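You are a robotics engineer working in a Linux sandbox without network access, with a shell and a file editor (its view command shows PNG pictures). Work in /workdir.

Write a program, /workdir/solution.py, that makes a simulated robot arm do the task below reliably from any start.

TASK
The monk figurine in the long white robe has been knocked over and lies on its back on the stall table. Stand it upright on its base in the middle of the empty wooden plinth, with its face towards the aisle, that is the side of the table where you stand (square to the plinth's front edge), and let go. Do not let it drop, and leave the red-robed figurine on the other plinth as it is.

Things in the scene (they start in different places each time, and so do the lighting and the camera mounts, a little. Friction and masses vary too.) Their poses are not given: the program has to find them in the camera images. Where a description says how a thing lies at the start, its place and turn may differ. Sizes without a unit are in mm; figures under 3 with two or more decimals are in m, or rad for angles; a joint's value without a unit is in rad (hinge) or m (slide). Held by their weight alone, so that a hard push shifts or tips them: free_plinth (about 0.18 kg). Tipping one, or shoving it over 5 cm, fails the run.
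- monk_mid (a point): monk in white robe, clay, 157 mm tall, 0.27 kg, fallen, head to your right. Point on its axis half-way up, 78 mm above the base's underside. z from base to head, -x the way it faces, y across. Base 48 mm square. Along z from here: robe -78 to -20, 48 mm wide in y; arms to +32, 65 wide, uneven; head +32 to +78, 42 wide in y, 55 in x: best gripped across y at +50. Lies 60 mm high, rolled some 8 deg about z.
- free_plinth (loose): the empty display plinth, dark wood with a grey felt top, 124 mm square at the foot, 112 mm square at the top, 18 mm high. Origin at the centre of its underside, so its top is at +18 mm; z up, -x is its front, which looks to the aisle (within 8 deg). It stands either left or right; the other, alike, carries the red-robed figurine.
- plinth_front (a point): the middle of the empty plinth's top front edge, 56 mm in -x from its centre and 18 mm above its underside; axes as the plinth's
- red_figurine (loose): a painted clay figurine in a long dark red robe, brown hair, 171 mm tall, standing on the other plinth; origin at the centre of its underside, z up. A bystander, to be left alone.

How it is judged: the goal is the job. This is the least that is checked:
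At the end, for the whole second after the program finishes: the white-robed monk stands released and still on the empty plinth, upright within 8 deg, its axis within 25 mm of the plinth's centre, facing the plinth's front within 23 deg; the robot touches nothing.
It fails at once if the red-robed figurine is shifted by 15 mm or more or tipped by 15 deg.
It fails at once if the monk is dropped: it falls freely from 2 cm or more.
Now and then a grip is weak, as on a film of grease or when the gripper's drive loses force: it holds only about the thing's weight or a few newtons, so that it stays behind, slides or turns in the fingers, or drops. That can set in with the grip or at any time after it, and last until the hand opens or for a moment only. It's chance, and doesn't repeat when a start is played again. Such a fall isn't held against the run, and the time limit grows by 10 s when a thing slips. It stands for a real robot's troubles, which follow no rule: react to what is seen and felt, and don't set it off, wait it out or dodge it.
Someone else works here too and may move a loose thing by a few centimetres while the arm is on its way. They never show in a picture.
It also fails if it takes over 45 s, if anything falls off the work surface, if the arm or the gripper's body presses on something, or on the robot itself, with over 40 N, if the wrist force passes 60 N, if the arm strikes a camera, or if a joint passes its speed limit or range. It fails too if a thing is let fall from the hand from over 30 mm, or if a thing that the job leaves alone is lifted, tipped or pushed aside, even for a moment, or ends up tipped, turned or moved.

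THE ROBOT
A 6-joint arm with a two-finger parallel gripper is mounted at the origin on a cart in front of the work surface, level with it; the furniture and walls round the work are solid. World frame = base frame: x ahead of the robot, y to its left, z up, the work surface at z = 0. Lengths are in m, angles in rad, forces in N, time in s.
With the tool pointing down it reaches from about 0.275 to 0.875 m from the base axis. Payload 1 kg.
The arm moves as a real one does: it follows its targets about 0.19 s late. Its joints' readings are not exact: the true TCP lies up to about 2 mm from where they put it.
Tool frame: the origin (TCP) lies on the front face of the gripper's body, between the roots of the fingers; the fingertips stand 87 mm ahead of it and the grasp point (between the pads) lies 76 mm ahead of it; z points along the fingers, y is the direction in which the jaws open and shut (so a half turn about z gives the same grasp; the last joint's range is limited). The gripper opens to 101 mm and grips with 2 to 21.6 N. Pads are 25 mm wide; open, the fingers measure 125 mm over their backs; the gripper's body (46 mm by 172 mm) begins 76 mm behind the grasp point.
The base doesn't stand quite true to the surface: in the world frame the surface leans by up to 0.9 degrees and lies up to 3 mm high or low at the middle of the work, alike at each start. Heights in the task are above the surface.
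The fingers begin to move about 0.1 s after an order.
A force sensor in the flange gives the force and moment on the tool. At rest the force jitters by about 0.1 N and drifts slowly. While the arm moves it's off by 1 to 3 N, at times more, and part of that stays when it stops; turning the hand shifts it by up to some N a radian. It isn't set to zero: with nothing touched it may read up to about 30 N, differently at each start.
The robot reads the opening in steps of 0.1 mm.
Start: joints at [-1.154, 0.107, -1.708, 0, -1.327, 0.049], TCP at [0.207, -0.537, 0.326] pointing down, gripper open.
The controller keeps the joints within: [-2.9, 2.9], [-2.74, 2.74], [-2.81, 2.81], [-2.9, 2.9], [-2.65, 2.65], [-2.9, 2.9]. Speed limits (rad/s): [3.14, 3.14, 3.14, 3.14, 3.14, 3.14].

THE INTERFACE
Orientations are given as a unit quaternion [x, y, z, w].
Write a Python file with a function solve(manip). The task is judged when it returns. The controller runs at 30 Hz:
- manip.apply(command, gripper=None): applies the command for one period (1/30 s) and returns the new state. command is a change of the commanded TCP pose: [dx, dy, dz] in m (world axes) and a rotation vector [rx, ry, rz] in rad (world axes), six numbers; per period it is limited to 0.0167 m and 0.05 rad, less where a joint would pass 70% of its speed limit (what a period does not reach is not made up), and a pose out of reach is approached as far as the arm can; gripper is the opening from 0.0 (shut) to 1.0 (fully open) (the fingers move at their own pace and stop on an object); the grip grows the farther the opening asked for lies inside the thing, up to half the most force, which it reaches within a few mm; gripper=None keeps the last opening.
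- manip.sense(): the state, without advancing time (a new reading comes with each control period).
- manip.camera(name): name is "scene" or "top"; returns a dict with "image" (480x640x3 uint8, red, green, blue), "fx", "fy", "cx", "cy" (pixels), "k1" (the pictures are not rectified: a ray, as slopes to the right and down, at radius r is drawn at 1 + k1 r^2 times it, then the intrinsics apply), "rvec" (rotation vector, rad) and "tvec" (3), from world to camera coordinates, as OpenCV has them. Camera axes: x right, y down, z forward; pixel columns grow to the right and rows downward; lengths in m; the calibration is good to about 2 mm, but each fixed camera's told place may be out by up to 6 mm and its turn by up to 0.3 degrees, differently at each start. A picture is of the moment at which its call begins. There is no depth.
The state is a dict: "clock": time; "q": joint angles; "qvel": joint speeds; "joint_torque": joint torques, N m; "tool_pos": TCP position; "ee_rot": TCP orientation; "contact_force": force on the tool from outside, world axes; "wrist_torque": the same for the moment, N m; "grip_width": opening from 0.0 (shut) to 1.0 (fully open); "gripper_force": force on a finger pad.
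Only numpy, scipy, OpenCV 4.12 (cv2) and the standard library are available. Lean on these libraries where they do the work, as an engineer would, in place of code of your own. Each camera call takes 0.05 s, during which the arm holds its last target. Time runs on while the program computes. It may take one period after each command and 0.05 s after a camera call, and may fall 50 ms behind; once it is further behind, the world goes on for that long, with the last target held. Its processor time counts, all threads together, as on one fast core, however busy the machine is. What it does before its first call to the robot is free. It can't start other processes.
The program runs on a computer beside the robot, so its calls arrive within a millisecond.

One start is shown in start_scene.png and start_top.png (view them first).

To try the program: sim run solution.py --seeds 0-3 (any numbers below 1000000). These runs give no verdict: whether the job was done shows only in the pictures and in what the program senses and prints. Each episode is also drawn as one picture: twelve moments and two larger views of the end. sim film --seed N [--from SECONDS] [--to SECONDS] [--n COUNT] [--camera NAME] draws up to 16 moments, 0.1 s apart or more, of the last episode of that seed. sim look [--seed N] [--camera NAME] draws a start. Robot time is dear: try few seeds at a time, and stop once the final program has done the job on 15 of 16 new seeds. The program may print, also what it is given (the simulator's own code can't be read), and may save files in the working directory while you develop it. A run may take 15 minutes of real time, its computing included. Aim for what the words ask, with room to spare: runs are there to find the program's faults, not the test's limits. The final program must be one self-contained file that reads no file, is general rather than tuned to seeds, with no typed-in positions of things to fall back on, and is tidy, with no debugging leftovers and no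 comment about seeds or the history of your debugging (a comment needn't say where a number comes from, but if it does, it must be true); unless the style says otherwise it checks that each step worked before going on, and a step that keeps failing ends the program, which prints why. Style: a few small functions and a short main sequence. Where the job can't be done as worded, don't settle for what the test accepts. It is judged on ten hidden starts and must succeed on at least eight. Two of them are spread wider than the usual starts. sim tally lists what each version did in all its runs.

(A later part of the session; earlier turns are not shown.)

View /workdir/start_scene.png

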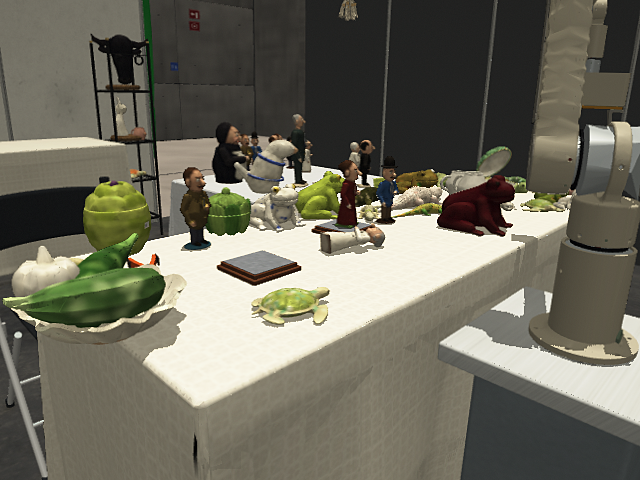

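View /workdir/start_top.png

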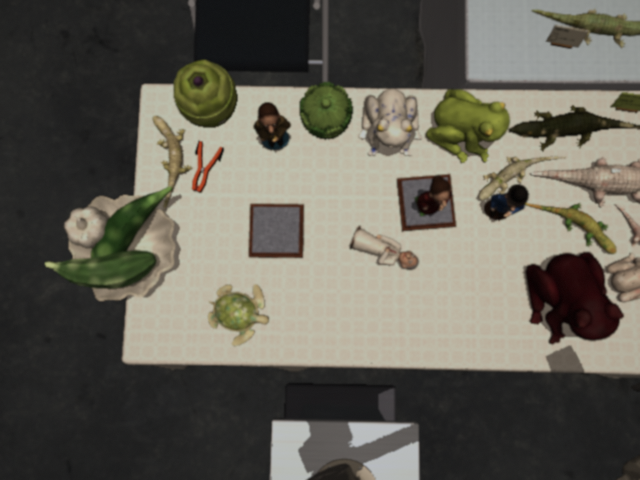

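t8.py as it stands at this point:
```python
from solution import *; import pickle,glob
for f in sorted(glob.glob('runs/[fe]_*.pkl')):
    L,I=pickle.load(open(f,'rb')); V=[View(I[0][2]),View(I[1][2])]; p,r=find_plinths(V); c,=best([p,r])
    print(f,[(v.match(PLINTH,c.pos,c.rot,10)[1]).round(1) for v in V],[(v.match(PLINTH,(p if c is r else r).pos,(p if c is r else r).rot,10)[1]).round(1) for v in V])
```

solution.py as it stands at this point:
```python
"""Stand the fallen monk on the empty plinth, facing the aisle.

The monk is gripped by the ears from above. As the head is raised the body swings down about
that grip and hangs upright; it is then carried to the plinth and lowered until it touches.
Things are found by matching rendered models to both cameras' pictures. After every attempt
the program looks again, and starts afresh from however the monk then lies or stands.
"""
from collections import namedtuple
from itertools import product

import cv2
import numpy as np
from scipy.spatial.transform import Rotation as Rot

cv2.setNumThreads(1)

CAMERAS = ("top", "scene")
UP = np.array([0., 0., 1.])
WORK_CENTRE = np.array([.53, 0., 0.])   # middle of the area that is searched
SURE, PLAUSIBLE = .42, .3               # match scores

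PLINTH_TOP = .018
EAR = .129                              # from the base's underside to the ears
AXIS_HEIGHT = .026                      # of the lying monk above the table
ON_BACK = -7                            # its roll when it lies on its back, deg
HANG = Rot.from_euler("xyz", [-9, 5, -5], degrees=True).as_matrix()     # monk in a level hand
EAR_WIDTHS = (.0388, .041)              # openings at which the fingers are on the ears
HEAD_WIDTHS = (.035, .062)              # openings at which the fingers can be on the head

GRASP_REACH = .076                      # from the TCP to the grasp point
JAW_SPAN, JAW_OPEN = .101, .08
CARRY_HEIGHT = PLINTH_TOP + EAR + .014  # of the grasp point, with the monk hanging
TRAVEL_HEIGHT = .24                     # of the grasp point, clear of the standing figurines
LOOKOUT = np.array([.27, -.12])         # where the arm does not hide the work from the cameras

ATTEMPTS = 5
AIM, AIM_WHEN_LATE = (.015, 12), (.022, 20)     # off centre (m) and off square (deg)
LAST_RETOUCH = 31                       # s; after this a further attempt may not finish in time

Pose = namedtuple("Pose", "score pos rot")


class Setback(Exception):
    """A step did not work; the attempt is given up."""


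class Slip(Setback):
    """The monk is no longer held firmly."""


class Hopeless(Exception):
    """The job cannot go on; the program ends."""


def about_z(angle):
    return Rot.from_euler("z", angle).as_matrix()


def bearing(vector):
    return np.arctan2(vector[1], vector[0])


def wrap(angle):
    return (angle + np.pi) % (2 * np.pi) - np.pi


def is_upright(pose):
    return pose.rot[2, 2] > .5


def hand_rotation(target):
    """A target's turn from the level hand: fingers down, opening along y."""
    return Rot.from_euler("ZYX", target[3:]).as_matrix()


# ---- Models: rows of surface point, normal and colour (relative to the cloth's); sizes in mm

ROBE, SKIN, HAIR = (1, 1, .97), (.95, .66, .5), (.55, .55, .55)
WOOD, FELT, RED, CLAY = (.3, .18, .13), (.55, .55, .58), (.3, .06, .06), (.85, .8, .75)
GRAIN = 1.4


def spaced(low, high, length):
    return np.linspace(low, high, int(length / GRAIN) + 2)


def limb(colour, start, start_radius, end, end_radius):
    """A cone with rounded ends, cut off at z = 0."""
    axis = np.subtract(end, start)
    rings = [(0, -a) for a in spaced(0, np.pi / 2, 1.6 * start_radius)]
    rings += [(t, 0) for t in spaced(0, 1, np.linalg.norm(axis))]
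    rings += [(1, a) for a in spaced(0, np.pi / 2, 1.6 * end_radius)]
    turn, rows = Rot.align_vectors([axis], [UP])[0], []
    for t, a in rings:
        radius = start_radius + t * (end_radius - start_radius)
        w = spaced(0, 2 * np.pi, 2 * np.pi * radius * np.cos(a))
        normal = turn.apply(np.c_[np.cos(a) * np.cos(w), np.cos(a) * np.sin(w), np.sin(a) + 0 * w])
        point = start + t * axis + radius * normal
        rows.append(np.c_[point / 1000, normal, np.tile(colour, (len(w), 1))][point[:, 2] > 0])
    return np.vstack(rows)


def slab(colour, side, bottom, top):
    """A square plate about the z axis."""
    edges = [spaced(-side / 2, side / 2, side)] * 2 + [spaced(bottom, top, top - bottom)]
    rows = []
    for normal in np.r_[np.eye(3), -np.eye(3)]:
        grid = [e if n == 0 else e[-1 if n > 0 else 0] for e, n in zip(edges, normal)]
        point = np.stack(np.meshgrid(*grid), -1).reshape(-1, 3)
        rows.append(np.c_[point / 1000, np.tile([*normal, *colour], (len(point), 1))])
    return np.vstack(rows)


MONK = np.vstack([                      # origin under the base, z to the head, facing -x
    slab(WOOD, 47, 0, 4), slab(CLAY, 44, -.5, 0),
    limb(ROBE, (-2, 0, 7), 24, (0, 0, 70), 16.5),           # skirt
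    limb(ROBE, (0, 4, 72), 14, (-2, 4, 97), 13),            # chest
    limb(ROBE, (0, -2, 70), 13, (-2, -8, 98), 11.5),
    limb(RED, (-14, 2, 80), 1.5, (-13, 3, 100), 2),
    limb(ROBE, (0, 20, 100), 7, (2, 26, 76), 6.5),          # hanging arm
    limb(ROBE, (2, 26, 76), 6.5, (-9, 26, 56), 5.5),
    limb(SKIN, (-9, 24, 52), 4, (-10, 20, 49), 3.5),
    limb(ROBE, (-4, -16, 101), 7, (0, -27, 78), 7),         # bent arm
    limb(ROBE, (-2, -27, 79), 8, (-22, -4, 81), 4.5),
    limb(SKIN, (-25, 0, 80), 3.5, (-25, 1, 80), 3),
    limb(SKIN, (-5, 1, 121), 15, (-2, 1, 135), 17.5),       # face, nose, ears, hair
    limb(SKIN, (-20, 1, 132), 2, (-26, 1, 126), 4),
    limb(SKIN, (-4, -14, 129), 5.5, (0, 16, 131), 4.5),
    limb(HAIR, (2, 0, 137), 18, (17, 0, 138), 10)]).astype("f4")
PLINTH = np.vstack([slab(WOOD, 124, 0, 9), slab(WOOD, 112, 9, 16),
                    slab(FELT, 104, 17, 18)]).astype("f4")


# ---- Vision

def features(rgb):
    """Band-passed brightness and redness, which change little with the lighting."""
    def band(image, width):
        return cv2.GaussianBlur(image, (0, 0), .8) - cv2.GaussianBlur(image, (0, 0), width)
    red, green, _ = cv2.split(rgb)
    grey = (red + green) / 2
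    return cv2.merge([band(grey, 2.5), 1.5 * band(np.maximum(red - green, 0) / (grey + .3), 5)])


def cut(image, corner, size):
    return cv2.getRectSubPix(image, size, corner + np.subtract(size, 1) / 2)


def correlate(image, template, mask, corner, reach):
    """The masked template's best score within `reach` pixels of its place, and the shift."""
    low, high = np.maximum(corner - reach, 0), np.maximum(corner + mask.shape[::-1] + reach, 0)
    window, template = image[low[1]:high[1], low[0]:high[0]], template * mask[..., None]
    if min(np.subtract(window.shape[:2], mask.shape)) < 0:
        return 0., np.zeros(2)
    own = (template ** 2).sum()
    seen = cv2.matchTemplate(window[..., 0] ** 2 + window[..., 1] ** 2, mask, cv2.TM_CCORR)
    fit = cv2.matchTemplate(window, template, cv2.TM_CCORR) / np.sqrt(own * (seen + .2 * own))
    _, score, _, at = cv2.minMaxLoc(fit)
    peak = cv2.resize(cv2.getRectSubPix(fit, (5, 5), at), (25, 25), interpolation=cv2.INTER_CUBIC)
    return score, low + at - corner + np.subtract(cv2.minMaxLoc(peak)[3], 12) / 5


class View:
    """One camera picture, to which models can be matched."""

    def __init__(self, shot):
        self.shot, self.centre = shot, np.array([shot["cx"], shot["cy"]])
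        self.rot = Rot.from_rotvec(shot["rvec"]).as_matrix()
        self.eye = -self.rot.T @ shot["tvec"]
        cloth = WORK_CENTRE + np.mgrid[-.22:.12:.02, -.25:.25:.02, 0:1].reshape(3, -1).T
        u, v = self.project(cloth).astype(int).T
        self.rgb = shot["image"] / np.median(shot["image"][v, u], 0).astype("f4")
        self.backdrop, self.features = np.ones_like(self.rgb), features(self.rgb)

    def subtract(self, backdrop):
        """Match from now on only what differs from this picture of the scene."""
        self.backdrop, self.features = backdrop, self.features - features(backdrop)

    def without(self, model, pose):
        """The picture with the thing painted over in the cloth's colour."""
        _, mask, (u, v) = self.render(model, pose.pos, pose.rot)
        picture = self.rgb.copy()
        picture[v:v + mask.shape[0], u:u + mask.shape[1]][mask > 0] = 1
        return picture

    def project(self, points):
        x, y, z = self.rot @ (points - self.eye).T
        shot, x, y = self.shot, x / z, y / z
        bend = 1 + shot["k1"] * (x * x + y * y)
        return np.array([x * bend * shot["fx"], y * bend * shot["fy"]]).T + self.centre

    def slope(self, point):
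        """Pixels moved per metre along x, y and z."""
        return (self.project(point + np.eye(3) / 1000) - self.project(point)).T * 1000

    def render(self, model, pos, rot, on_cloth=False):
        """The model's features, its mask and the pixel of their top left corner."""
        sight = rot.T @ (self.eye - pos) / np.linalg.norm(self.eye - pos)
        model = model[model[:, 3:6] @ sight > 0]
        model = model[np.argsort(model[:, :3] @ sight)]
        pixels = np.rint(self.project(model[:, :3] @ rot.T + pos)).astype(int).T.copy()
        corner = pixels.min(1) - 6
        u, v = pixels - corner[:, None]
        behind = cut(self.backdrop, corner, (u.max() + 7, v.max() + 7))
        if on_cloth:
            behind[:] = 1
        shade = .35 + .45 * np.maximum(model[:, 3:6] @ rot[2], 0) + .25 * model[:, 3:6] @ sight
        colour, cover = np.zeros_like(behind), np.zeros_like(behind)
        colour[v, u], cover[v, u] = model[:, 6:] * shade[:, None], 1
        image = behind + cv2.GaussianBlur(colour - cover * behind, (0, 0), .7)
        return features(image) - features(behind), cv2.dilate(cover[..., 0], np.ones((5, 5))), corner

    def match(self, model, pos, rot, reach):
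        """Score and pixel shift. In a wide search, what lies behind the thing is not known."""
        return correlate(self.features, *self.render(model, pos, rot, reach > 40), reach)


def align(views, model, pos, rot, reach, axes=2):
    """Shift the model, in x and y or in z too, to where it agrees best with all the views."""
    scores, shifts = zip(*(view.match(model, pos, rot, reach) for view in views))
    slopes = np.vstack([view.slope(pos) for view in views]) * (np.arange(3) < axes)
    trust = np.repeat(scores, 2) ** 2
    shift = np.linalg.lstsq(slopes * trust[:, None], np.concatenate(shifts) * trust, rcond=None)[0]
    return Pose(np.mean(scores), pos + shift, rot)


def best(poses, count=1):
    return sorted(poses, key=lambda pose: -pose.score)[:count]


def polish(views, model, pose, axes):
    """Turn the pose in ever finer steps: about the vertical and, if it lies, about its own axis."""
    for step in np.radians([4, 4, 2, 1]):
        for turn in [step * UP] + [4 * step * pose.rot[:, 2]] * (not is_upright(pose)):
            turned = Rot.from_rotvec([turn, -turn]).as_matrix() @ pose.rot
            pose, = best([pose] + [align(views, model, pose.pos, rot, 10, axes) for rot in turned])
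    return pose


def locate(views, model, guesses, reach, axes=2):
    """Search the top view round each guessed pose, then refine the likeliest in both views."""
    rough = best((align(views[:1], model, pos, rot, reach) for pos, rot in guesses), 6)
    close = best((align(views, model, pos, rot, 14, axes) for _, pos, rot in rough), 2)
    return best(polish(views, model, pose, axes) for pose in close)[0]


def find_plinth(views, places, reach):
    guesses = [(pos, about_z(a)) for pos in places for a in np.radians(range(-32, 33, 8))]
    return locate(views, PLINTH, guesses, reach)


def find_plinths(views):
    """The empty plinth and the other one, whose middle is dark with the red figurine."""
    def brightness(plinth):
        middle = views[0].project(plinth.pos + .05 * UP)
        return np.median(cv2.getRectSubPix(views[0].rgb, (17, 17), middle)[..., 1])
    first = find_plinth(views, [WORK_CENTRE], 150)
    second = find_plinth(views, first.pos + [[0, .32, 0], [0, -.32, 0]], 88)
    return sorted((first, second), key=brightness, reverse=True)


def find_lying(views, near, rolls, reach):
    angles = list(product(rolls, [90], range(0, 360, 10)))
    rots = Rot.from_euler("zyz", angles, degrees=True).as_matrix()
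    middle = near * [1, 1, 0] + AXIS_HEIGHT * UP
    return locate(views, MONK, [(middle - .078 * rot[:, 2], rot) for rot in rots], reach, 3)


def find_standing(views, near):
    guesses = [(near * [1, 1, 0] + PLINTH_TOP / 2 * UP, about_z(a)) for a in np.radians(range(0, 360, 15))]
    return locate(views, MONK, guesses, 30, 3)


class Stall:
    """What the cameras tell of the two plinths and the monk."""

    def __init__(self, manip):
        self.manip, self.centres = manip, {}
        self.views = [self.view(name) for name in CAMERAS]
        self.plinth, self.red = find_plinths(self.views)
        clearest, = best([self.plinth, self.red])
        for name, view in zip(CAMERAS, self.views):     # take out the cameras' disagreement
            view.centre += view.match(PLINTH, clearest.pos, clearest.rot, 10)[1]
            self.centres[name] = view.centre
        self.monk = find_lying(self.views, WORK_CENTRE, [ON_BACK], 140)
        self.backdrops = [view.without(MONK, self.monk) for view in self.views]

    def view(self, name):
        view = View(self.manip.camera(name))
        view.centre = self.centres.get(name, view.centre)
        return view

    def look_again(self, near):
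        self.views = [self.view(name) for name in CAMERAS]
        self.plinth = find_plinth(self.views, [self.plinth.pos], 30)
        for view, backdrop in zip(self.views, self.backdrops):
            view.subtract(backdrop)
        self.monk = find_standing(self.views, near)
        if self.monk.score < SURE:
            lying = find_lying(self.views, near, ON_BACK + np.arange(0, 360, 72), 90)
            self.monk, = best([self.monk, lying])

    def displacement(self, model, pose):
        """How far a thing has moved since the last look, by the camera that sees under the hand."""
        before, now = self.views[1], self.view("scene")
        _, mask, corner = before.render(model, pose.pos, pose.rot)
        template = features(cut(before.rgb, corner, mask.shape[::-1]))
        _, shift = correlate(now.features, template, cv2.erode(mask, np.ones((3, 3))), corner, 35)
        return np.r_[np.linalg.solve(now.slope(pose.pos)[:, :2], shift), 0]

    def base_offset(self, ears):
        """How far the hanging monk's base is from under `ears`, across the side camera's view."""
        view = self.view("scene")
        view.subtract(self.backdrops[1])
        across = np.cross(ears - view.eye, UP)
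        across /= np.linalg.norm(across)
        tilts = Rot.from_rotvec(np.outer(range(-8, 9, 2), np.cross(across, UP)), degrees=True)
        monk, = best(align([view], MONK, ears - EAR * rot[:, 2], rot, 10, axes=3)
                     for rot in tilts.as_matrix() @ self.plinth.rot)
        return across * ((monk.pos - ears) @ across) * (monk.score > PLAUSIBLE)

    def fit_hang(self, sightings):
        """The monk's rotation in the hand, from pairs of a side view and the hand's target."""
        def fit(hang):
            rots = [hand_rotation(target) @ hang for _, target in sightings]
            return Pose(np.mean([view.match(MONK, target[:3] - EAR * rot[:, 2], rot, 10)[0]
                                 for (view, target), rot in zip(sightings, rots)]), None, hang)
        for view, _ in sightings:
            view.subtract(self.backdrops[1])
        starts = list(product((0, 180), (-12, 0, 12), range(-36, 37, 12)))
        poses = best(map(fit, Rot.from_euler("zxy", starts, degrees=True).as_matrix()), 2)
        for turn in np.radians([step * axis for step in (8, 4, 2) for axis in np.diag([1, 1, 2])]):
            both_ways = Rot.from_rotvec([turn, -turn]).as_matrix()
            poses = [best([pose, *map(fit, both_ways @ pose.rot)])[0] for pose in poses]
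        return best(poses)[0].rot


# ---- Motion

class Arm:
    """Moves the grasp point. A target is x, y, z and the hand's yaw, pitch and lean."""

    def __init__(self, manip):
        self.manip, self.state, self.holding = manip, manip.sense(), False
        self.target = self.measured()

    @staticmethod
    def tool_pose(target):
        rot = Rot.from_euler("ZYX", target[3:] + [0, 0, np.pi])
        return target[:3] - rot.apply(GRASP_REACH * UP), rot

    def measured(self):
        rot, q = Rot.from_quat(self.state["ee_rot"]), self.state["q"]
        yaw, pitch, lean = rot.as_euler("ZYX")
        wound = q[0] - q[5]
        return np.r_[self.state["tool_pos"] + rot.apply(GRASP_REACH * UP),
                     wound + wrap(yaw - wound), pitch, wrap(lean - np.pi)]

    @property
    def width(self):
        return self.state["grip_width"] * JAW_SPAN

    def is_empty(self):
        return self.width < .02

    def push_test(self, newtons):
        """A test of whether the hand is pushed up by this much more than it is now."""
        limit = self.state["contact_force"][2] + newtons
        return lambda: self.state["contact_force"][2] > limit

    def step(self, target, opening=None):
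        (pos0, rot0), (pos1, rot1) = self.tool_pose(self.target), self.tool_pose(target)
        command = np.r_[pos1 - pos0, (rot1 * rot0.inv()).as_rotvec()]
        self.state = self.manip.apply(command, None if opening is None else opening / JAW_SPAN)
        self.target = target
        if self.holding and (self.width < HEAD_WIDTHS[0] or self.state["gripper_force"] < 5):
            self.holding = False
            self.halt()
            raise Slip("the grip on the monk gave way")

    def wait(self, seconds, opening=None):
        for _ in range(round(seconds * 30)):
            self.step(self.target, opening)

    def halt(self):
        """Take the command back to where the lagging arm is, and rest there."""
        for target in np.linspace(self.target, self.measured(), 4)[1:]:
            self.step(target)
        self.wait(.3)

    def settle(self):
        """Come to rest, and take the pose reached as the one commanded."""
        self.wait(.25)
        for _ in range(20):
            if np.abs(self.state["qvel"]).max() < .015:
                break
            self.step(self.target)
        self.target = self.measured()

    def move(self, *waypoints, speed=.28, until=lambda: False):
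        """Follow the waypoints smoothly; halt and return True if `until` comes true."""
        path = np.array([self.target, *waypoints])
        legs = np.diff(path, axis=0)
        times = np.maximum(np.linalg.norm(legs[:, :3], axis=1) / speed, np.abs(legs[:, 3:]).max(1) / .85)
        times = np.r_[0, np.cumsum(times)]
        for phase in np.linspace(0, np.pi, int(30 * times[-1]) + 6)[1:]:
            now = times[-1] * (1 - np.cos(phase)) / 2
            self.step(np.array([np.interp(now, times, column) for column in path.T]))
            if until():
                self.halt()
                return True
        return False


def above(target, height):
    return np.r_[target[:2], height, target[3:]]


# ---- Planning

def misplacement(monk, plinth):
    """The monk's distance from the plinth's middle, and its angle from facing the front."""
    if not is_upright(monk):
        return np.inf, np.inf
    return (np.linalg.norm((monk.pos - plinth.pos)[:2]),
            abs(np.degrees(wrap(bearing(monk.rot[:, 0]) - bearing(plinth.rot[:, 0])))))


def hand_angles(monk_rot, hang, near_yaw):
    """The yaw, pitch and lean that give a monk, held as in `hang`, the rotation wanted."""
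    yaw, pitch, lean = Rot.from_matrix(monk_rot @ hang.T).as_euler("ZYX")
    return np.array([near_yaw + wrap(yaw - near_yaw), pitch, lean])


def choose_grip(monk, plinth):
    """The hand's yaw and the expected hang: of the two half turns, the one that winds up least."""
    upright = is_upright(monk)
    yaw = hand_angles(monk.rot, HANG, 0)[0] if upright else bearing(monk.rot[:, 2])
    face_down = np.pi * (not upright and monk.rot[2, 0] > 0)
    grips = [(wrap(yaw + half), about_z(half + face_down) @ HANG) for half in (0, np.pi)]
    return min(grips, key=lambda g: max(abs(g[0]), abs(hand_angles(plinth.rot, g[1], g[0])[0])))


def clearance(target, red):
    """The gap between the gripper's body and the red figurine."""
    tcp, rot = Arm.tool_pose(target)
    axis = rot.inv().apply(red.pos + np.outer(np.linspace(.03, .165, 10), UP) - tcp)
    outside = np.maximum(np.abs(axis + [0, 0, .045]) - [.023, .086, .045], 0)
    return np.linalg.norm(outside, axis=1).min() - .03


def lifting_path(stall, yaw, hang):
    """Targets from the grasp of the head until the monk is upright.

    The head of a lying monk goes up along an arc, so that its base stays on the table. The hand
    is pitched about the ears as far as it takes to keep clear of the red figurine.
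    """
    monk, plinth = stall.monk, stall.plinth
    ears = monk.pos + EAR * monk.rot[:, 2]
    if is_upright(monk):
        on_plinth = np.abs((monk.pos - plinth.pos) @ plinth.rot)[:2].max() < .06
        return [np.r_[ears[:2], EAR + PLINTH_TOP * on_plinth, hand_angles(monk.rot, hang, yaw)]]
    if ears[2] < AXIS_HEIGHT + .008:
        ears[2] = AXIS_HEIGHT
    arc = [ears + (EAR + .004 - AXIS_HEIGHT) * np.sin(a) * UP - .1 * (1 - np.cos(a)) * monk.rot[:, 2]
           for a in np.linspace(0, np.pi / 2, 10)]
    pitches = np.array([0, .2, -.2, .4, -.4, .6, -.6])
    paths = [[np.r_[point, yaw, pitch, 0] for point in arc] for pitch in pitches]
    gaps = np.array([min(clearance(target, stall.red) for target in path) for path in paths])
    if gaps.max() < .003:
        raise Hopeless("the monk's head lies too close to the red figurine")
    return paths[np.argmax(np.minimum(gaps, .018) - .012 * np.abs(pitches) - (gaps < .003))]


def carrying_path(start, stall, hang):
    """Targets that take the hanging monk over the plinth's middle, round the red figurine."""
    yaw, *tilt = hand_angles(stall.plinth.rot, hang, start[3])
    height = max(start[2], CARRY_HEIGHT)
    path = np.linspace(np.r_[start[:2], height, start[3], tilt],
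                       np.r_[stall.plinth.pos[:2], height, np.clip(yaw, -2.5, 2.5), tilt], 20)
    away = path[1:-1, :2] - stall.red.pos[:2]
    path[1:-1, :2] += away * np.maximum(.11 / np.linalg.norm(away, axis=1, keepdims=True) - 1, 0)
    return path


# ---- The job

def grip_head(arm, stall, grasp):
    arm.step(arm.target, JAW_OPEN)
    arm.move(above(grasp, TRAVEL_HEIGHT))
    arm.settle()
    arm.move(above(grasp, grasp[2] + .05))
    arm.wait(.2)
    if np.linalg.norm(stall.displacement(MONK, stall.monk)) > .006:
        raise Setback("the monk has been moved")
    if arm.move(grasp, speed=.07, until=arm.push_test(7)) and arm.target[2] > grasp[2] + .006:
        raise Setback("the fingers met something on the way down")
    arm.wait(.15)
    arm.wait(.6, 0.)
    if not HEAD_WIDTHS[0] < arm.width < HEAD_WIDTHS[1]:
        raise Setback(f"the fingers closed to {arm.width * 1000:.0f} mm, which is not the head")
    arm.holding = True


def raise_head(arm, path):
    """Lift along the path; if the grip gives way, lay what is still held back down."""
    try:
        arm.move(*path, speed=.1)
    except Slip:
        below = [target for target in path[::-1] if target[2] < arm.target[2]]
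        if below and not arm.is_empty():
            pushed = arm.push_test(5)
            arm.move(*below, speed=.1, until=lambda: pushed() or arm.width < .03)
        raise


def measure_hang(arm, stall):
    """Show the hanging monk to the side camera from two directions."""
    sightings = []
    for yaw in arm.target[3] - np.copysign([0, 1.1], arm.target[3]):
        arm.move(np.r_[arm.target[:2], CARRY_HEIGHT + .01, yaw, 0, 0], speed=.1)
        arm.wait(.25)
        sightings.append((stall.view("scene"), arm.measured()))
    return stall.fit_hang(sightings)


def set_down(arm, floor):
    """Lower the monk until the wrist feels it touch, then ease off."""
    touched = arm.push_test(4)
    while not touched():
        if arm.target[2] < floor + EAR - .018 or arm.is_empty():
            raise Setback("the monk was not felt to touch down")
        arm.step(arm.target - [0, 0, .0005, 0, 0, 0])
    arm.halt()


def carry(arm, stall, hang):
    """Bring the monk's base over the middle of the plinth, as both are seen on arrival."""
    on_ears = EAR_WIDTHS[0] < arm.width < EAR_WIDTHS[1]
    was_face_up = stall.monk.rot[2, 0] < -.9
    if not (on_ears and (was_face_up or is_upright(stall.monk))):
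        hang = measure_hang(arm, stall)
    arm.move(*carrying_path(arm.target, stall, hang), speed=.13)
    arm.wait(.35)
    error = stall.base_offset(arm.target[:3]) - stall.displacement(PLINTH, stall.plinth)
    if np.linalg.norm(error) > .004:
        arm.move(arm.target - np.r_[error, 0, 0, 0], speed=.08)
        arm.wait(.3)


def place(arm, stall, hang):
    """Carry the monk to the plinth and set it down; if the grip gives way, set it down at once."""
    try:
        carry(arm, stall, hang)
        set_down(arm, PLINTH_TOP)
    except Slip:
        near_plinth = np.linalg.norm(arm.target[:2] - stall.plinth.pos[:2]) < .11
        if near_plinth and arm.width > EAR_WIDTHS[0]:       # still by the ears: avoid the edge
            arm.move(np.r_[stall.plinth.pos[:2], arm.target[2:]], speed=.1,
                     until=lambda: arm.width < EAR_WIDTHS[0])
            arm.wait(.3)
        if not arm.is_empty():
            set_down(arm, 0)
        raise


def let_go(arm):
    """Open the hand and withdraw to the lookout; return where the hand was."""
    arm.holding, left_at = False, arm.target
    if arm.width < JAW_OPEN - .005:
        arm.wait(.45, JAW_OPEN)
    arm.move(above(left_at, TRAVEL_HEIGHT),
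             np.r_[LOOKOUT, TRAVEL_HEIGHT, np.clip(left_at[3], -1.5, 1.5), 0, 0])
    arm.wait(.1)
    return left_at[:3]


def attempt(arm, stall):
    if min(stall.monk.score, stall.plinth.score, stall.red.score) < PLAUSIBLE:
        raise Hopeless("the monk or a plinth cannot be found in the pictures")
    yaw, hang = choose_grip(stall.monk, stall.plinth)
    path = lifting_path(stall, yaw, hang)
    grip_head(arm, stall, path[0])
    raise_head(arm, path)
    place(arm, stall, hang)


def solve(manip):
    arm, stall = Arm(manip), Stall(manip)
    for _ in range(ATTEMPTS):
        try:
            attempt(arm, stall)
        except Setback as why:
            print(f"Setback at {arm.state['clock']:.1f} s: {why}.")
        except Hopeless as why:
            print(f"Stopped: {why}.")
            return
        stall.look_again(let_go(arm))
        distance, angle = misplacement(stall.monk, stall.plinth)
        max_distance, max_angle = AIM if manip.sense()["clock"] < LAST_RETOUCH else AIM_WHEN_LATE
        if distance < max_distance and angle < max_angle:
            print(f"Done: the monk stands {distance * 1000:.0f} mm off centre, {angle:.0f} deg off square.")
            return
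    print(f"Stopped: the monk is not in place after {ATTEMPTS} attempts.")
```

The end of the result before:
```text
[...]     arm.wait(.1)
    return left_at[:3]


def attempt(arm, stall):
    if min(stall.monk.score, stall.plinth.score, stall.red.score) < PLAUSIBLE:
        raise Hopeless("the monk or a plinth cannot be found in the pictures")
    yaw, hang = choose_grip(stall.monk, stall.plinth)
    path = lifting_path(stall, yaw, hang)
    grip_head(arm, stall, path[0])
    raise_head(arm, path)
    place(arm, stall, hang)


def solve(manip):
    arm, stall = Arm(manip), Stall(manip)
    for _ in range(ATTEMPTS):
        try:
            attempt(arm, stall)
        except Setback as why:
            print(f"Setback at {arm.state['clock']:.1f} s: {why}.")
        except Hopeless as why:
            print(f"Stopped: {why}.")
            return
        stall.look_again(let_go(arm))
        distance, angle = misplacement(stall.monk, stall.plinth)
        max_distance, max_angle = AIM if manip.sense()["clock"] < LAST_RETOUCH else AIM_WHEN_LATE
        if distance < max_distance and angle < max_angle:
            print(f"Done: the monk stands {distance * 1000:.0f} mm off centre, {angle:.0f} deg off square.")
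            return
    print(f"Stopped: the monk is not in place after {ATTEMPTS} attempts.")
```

```bash
cd /workdir; sed -i 's/^    if not is_upright(monk):$/    if monk.score < PLAUSIBLE or not is_upright(monk):/' solution.py; sim run solution.py --seeds 100-107 | grep -v printed
```

```text
seed 100: ran (17.62 s, 1.94 s of it while the program computed)
  peaks (forces smoothed over 0.04 s; joint_speed as a share of its limit): {'wrist_N': 3.6, 'joint_speed': 0.38}
    Done: the monk stands 3 mm off centre, 1 deg off square.
seed 101: ran (18.13 s, 1.88 s of it while the program computed)
  peaks (forces smoothed over 0.04 s; joint_speed as a share of its limit): {'wrist_N': 2.97, 'joint_speed': 0.6}
    Done: the monk stands 5 mm off centre, 2 deg off square.
seed 102: ran (25.16 s, 3.73 s of it while the program computed)
  peaks (forces smoothed over 0.04 s; joint_speed as a share of its limit): {'wrist_N': 4.43, 'joint_speed': 0.43}; upsets: ['white_monk was moved 26 mm at 4.6 s']
    Setback at 5.3 s: the monk has been moved.
    Done: the monk stands 3 mm off centre, 10 deg off square.
seed 103: ran (33.56 s, 4.08 s of it while the program computed)
  peaks (forces smoothed over 0.04 s; joint_speed as a share of its limit): {'wrist_N': 3.3, 'joint_speed': 0.54}; upsets: ['white_monk was moved 18 mm at 3.3 s']
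    Setback at 4.8 s: the monk has been moved.
    Done: the monk stands 2 mm off centre, 0 deg off square.
seed 104: ran (34.67 s, 3.33 s of it while the program computed)
  peaks (forces smoothed over 0.04 s; joint_speed as a share of its limit): {'wrist_N': 3.23, 'joint_speed': 0.46}
    Done: the monk stands 3 mm off centre, 0 deg off square.
seed 105: ran (23.92 s, 4.02 s of it while the program computed)
  peaks (forces smoothed over 0.04 s; joint_speed as a share of its limit): {'wrist_N': 3.18, 'joint_speed': 0.43}; upsets: ['white_monk was moved 29 mm at 4.3 s']
    Setback at 4.8 s: the monk has been moved.
    Done: the monk stands 5 mm off centre, 4 deg off square.
seed 106: ran (18.1 s, 1.88 s of it while the program computed)
  peaks (forces smoothed over 0.04 s; joint_speed as a share of its limit): {'wrist_N': 3.81, 'joint_speed': 0.58}
    Done: the monk stands 1 mm off centre, 2 deg off square.
seed 107: ran (18.74 s, 1.89 s of it while the program computed)
  peaks (forces smoothed over 0.04 s; joint_speed as a share of its limit): {'wrist_N': 3.52, 'joint_speed': 0.48}
    Done: the monk stands 2 mm off centre, 2 deg off square.
seed 100 drawn, picture: /workdir/pics/film_64_100.png
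seed 101 drawn, picture: /workdir/pics/film_64_101.png
seed 102 drawn, picture: /workdir/pics/film_64_102.png
seed 103 drawn, picture: /workdir/pics/film_64_103.png
seed 104 drawn, picture: /workdir/pics/film_64_104.png
seed 105 drawn, picture: /workdir/pics/film_64_105.png
seed 106 drawn, picture: /workdir/pics/film_64_106.png
seed 107 drawn, picture: /workdir/pics/film_64_107.png
8 run
```

```bash
cd /workdir; sim run solution.py --seeds 108-115 | grep -v -e printed -e drawn; cat > ends.py <<'E'
import cv2,glob,sys,numpy as np
T=[]
for s in sys.argv[1:]:
    f=sorted(glob.glob(f'pics/film_*_{s}.png'),key=lambda x:int(x.split('_')[1]))[-1]; im=cv2.imread(f)
    t=np.hstack([im[785:985,180:480],im[790:990,760:1060]]); t=cv2.resize(t,None,fx=1.5,fy=1.5,interpolation=cv2.INTER_CUBIC); cv2.putText(t,s,(5,290),0,.8,(0,0,255),2); T.append(t)
cv2.imwrite('a.png',np.vstack([np.hstack(T[i:i+2]) for i in range(0,8,2)]))
if len(T)>8: cv2.imwrite('b.png',np.vstack([np.hstack(T[i:i+2]) for i in range(8,len(T),2)]))
E
python3 ends.py {100..115}
```

View /workdir/a.png

View /workdir/b.png

View /workdir/pics/film_64_104.png

```text
seed 108: ran (24.62 s, 3.78 s of it while the program computed)
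  peaks (forces smoothed over 0.04 s; joint_speed as a share of its limit): {'wrist_N': 4.99, 'joint_speed': 0.51}; upsets: ['white_monk was moved 27 mm at 4.1 s']
    Setback at 5.2 s: the monk has been moved.
    Done: the monk stands 3 mm off centre, 2 deg off square.
seed 109: ran (17.83 s, 1.98 s of it while the program computed)
  peaks (forces smoothed over 0.04 s; joint_speed as a share of its limit): {'wrist_N': 4.5, 'joint_speed': 0.49}
    Done: the monk stands 7 mm off centre, 0 deg off square.
seed 110: ran (18.03 s, 1.75 s of it while the program computed)
  peaks (forces smoothed over 0.04 s; joint_speed as a share of its limit): {'wrist_N': 3.49, 'joint_speed': 0.53}
    Done: the monk stands 13 mm off centre, 11 deg off square.
seed 111: ran (18.8 s, 1.85 s of it while the program computed)
  peaks (forces smoothed over 0.04 s; joint_speed as a share of its limit): {'wrist_N': 3.56, 'joint_speed': 0.54}
    Done: the monk stands 6 mm off centre, 1 deg off square.
seed 112: ran (17.56 s, 1.64 s of it while the program computed)
  peaks (forces smoothed over 0.04 s; joint_speed as a share of its limit): {'wrist_N': 3.47, 'joint_speed': 0.46}
    Done: the monk stands 2 mm off centre, 0 deg off square.
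seed 113: ran (17.78 s, 1.9 s of it while the program computed)
  peaks (forces smoothed over 0.04 s; joint_speed as a share of its limit): {'wrist_N': 4.22, 'joint_speed': 0.43}
    Done: the monk stands 5 mm off centre, 11 deg off square.
seed 114: ran (17.05 s, 1.67 s of it while the program computed)
  peaks (forces smoothed over 0.04 s; joint_speed as a share of its limit): {'wrist_N': 3.67, 'joint_speed': 0.52}
    Done: the monk stands 9 mm off centre, 1 deg off square.
seed 115: ran (27.57 s, 2.07 s of it while the program computed)
  peaks (forces smoothed over 0.04 s; joint_speed as a share of its limit): {'wrist_N': 3.59, 'joint_speed': 0.54}
    Done: the monk stands 8 mm off centre, 1 deg off square.
8 run
```

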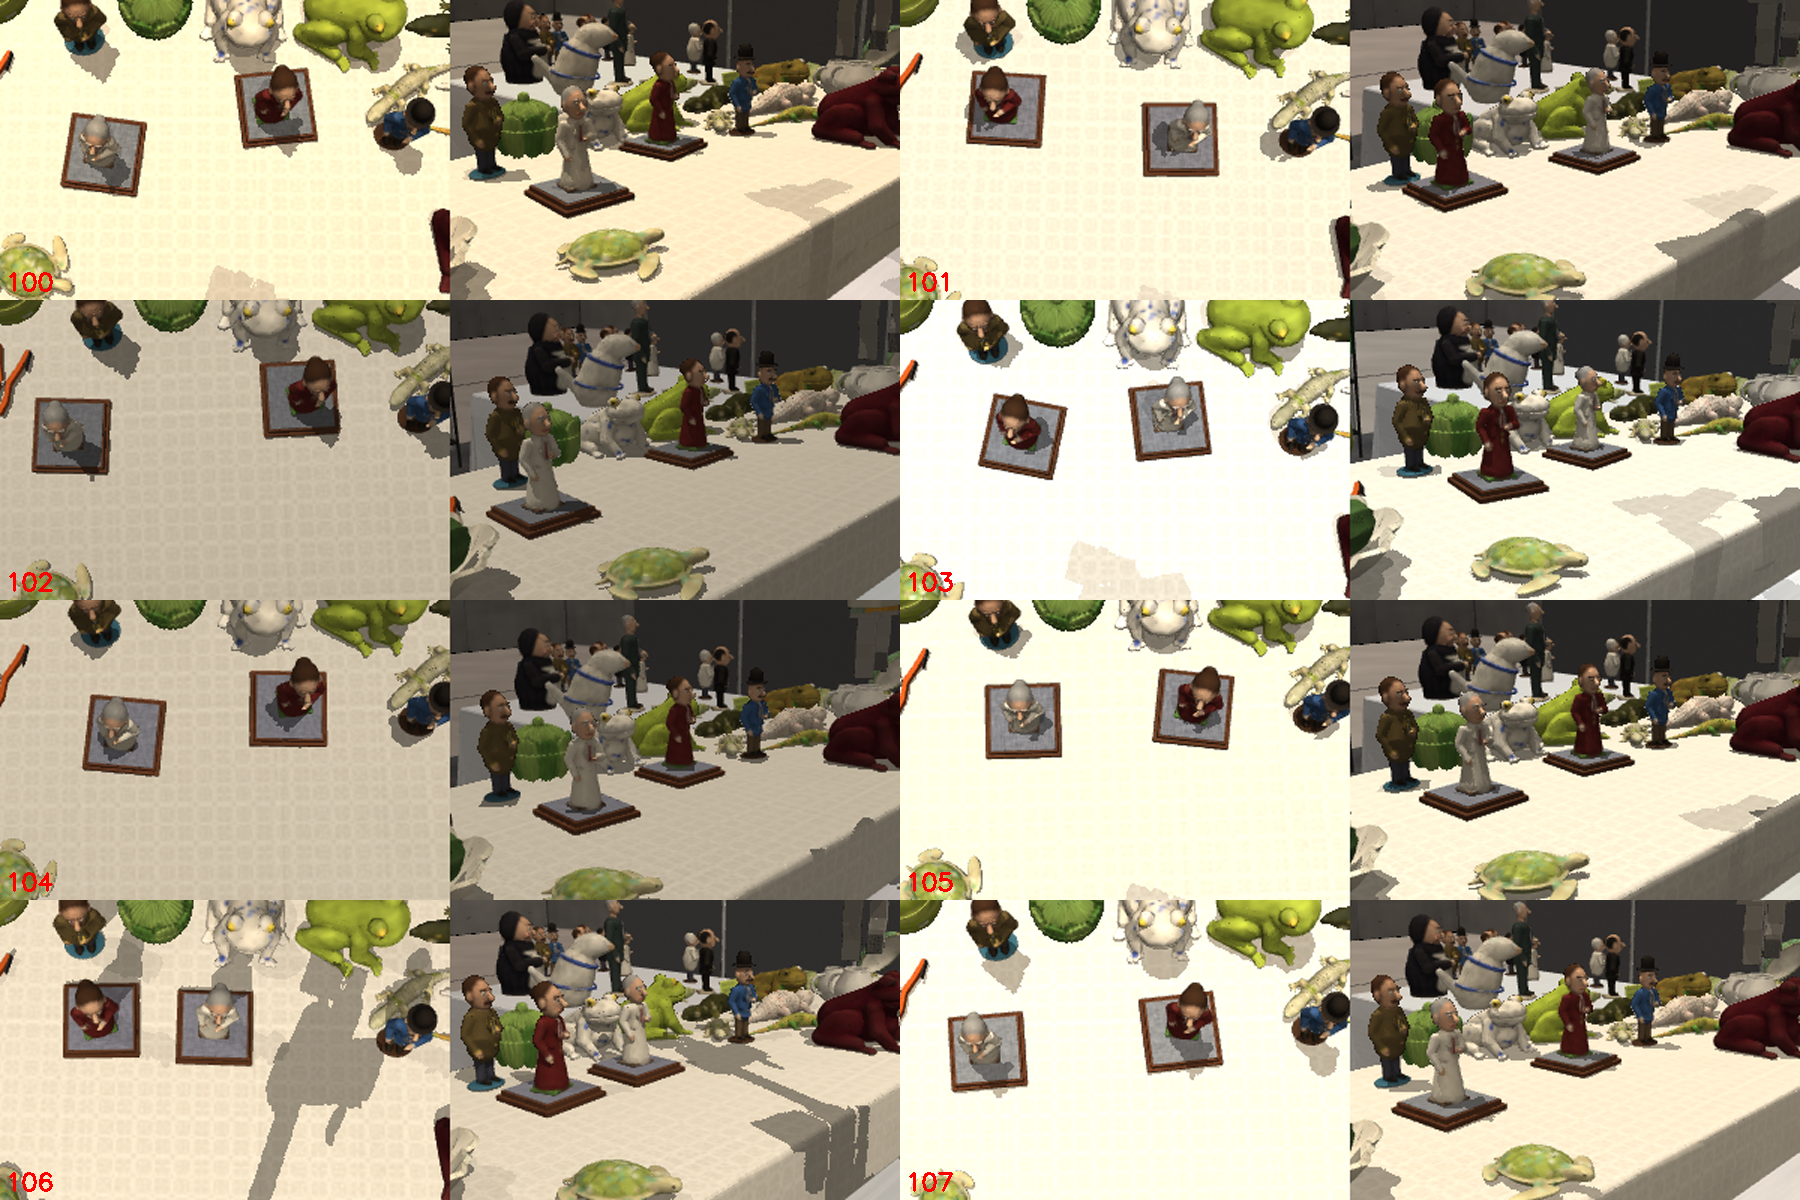

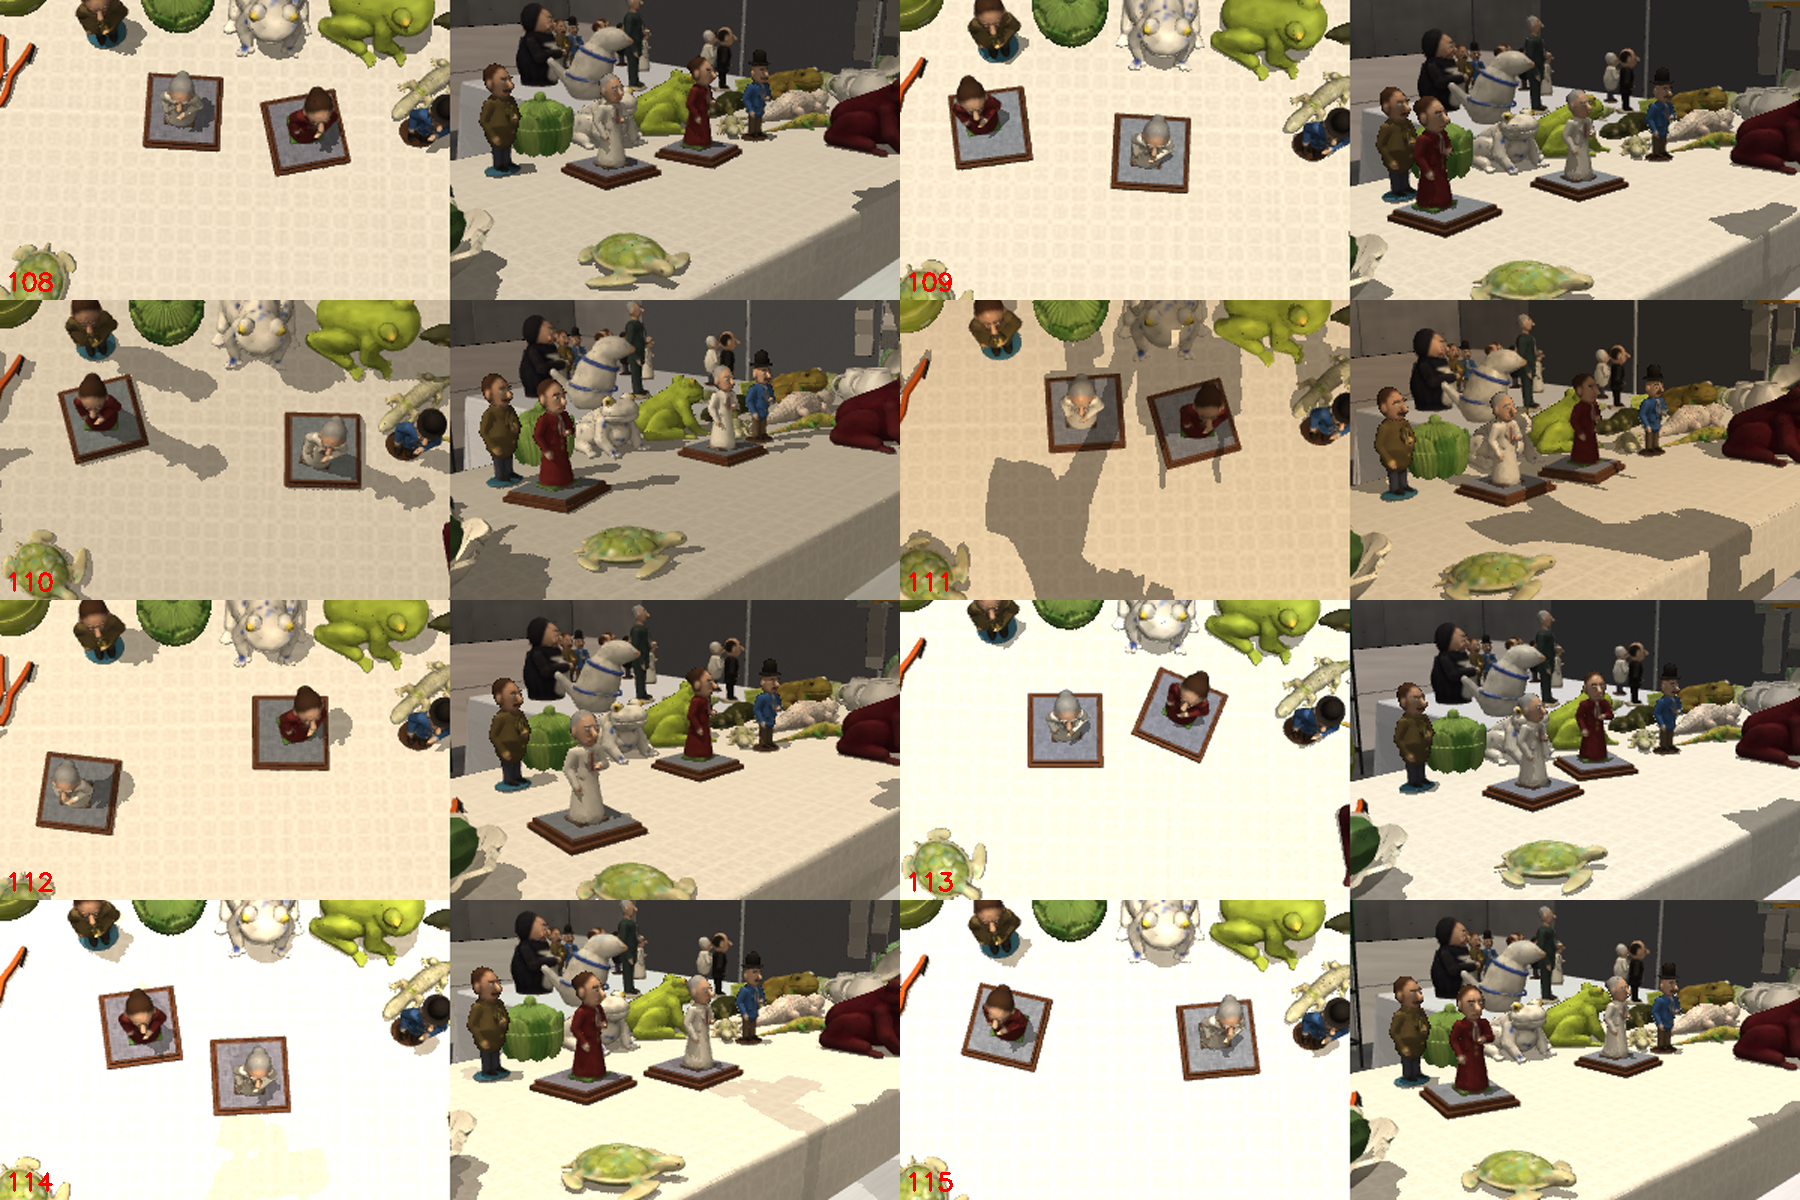

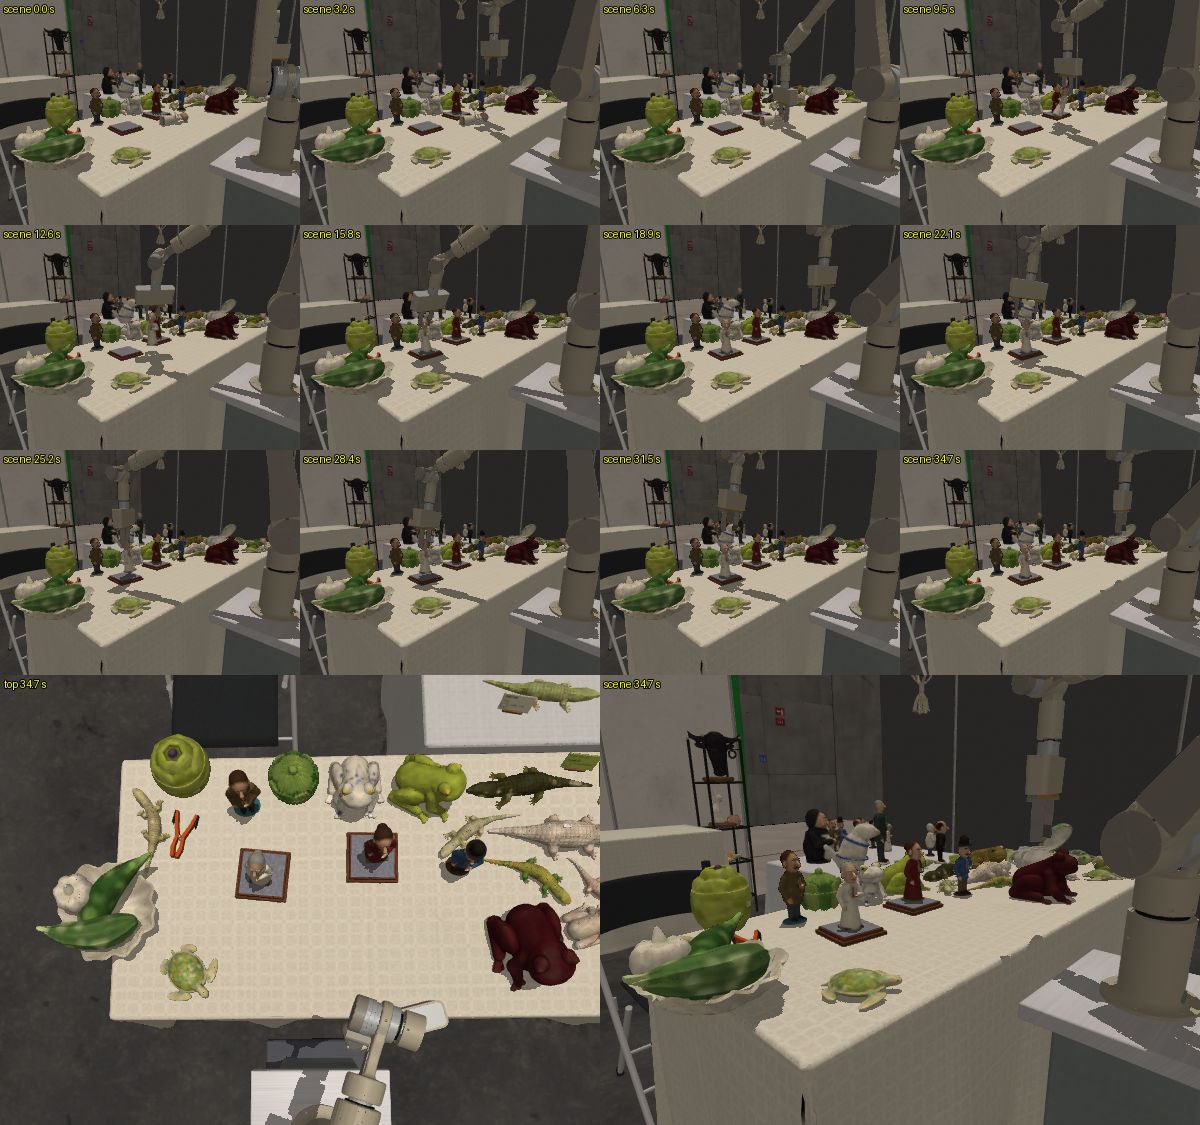

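```bash
cd /workdir; sim film --seed 104 --from 19 --to 20 --n 2 --camera top; cat > t10.py <<'E'
from solution import *; import pickle,glob
for f in sorted(glob.glob('runs/[fe]_*.pkl')):
    L,I=pickle.load(open(f,'rb')); V=[View(I[0][2]),View(I[1][2])]; p,r=find_plinths(V)
    E=View([i for i in I if i[0]=='top'][-1][2]); c=(V[0].project(r.pos+.08*UP)-20).astype(int)
    print(f,correlate(E.features,cut(V[0].features,c,(40,40)),np.ones((40,40),'f4'),c,10)[1])
E
python3 t10.py; sim tally | tail -12
```

```text
picture: /workdir/pics/part_3_104.png
version 2, cap.py: 12 runs, on seeds 0-11; peak wrist force 0 N, highest fall 0 mm, largest shift of a thing to be left alone 1 mm
version 3, e1.py: 1 runs, on seeds 0; peak wrist force 2 N, highest fall 0 mm, largest shift of a thing to be left alone 1 mm
version 4, e1.py: 1 runs, on seeds 0; peak wrist force 3 N, highest fall 0 mm, largest shift of a thing to be left alone 1 mm
version 5, e2.py: 1 runs, on seeds 0; peak wrist force 3 N, highest fall 469 mm, largest shift of a thing to be left alone 1 mm
version 6, dev.py: 4 runs, on seeds 1-4; peak wrist force 4 N, highest fall 0 mm, largest shift of a thing to be left alone 1 mm
version 7, dev.py: 8 runs, on seeds 5-12; peak wrist force 4 N, highest fall 23 mm, largest shift of a thing to be left alone 312 mm
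version 8, dev.py: 5 runs, on seeds 1-2,6,11-12; peak wrist force 5 N, highest fall 0 mm, largest shift of a thing to be left alone 1 mm
version 9, dev.py: 5 runs, on seeds 13-17; peak wrist force 12 N, highest fall 8 mm, largest shift of a thing to be left alone 1 mm
version 10, dev.py: 5 runs, on seeds 13,16-19; peak wrist force 7 N, highest fall 19 mm, largest shift of a thing to be left alone 1 mm
version 11, dev.py: 4 runs, on seeds 16-17,20-21; peak wrist force 11 N, highest fall 22 mm, largest shift of a thing to be left alone 1 mm
version 12, dev.py: 8 runs, on seeds 30-37; peak wrist force 13 N, highest fall 0 mm, largest shift of a thing to be left alone 1 mm
version 13, solution.py as it stands: 16 runs, on seeds 100-115; peak wrist force 5 N, highest fall 0 mm, largest shift of a thing to be left alone 1 mm
Traceback (most recent call last):
  File "/workdir/t10.py", line 5, in <module>
    print(f,correlate(E.features,cut(V[0].features,c,(40,40)),np.ones((40,40),'f4'),c,10)[1])
                                 ~~~^^^^^^^^^^^^^^^^^^^^^^^^^
  File "/workdir/solution.py", line 146, in cut
    return cv2.getRectSubPix(image, size, corner + np.subtract(size, 1) / 2)
           ~~~~~~~~~~~~~~~~~^^^^^^^^^^^^^^^^^^^^^^^^^^^^^^^^^^^^^^^^^^^^^^^^
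cv2.error: OpenCV(4.12.0) /io/opencv/modules/imgproc/src/samplers.cpp:374: error: (-215:Assertion failed) cn == 1 || cn == 3 in function 'getRectSubPix'
```

View /workdir/pics/part_3_104.png

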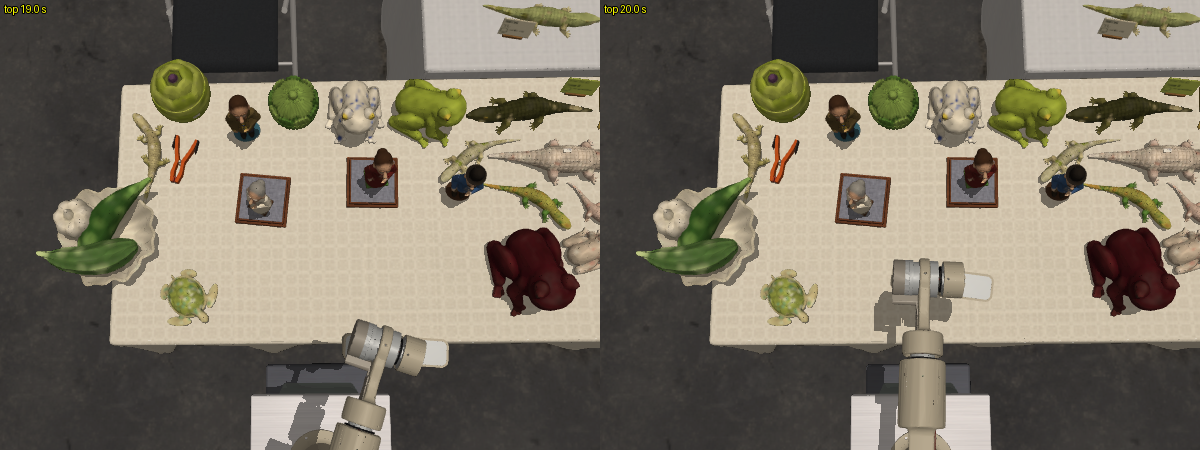

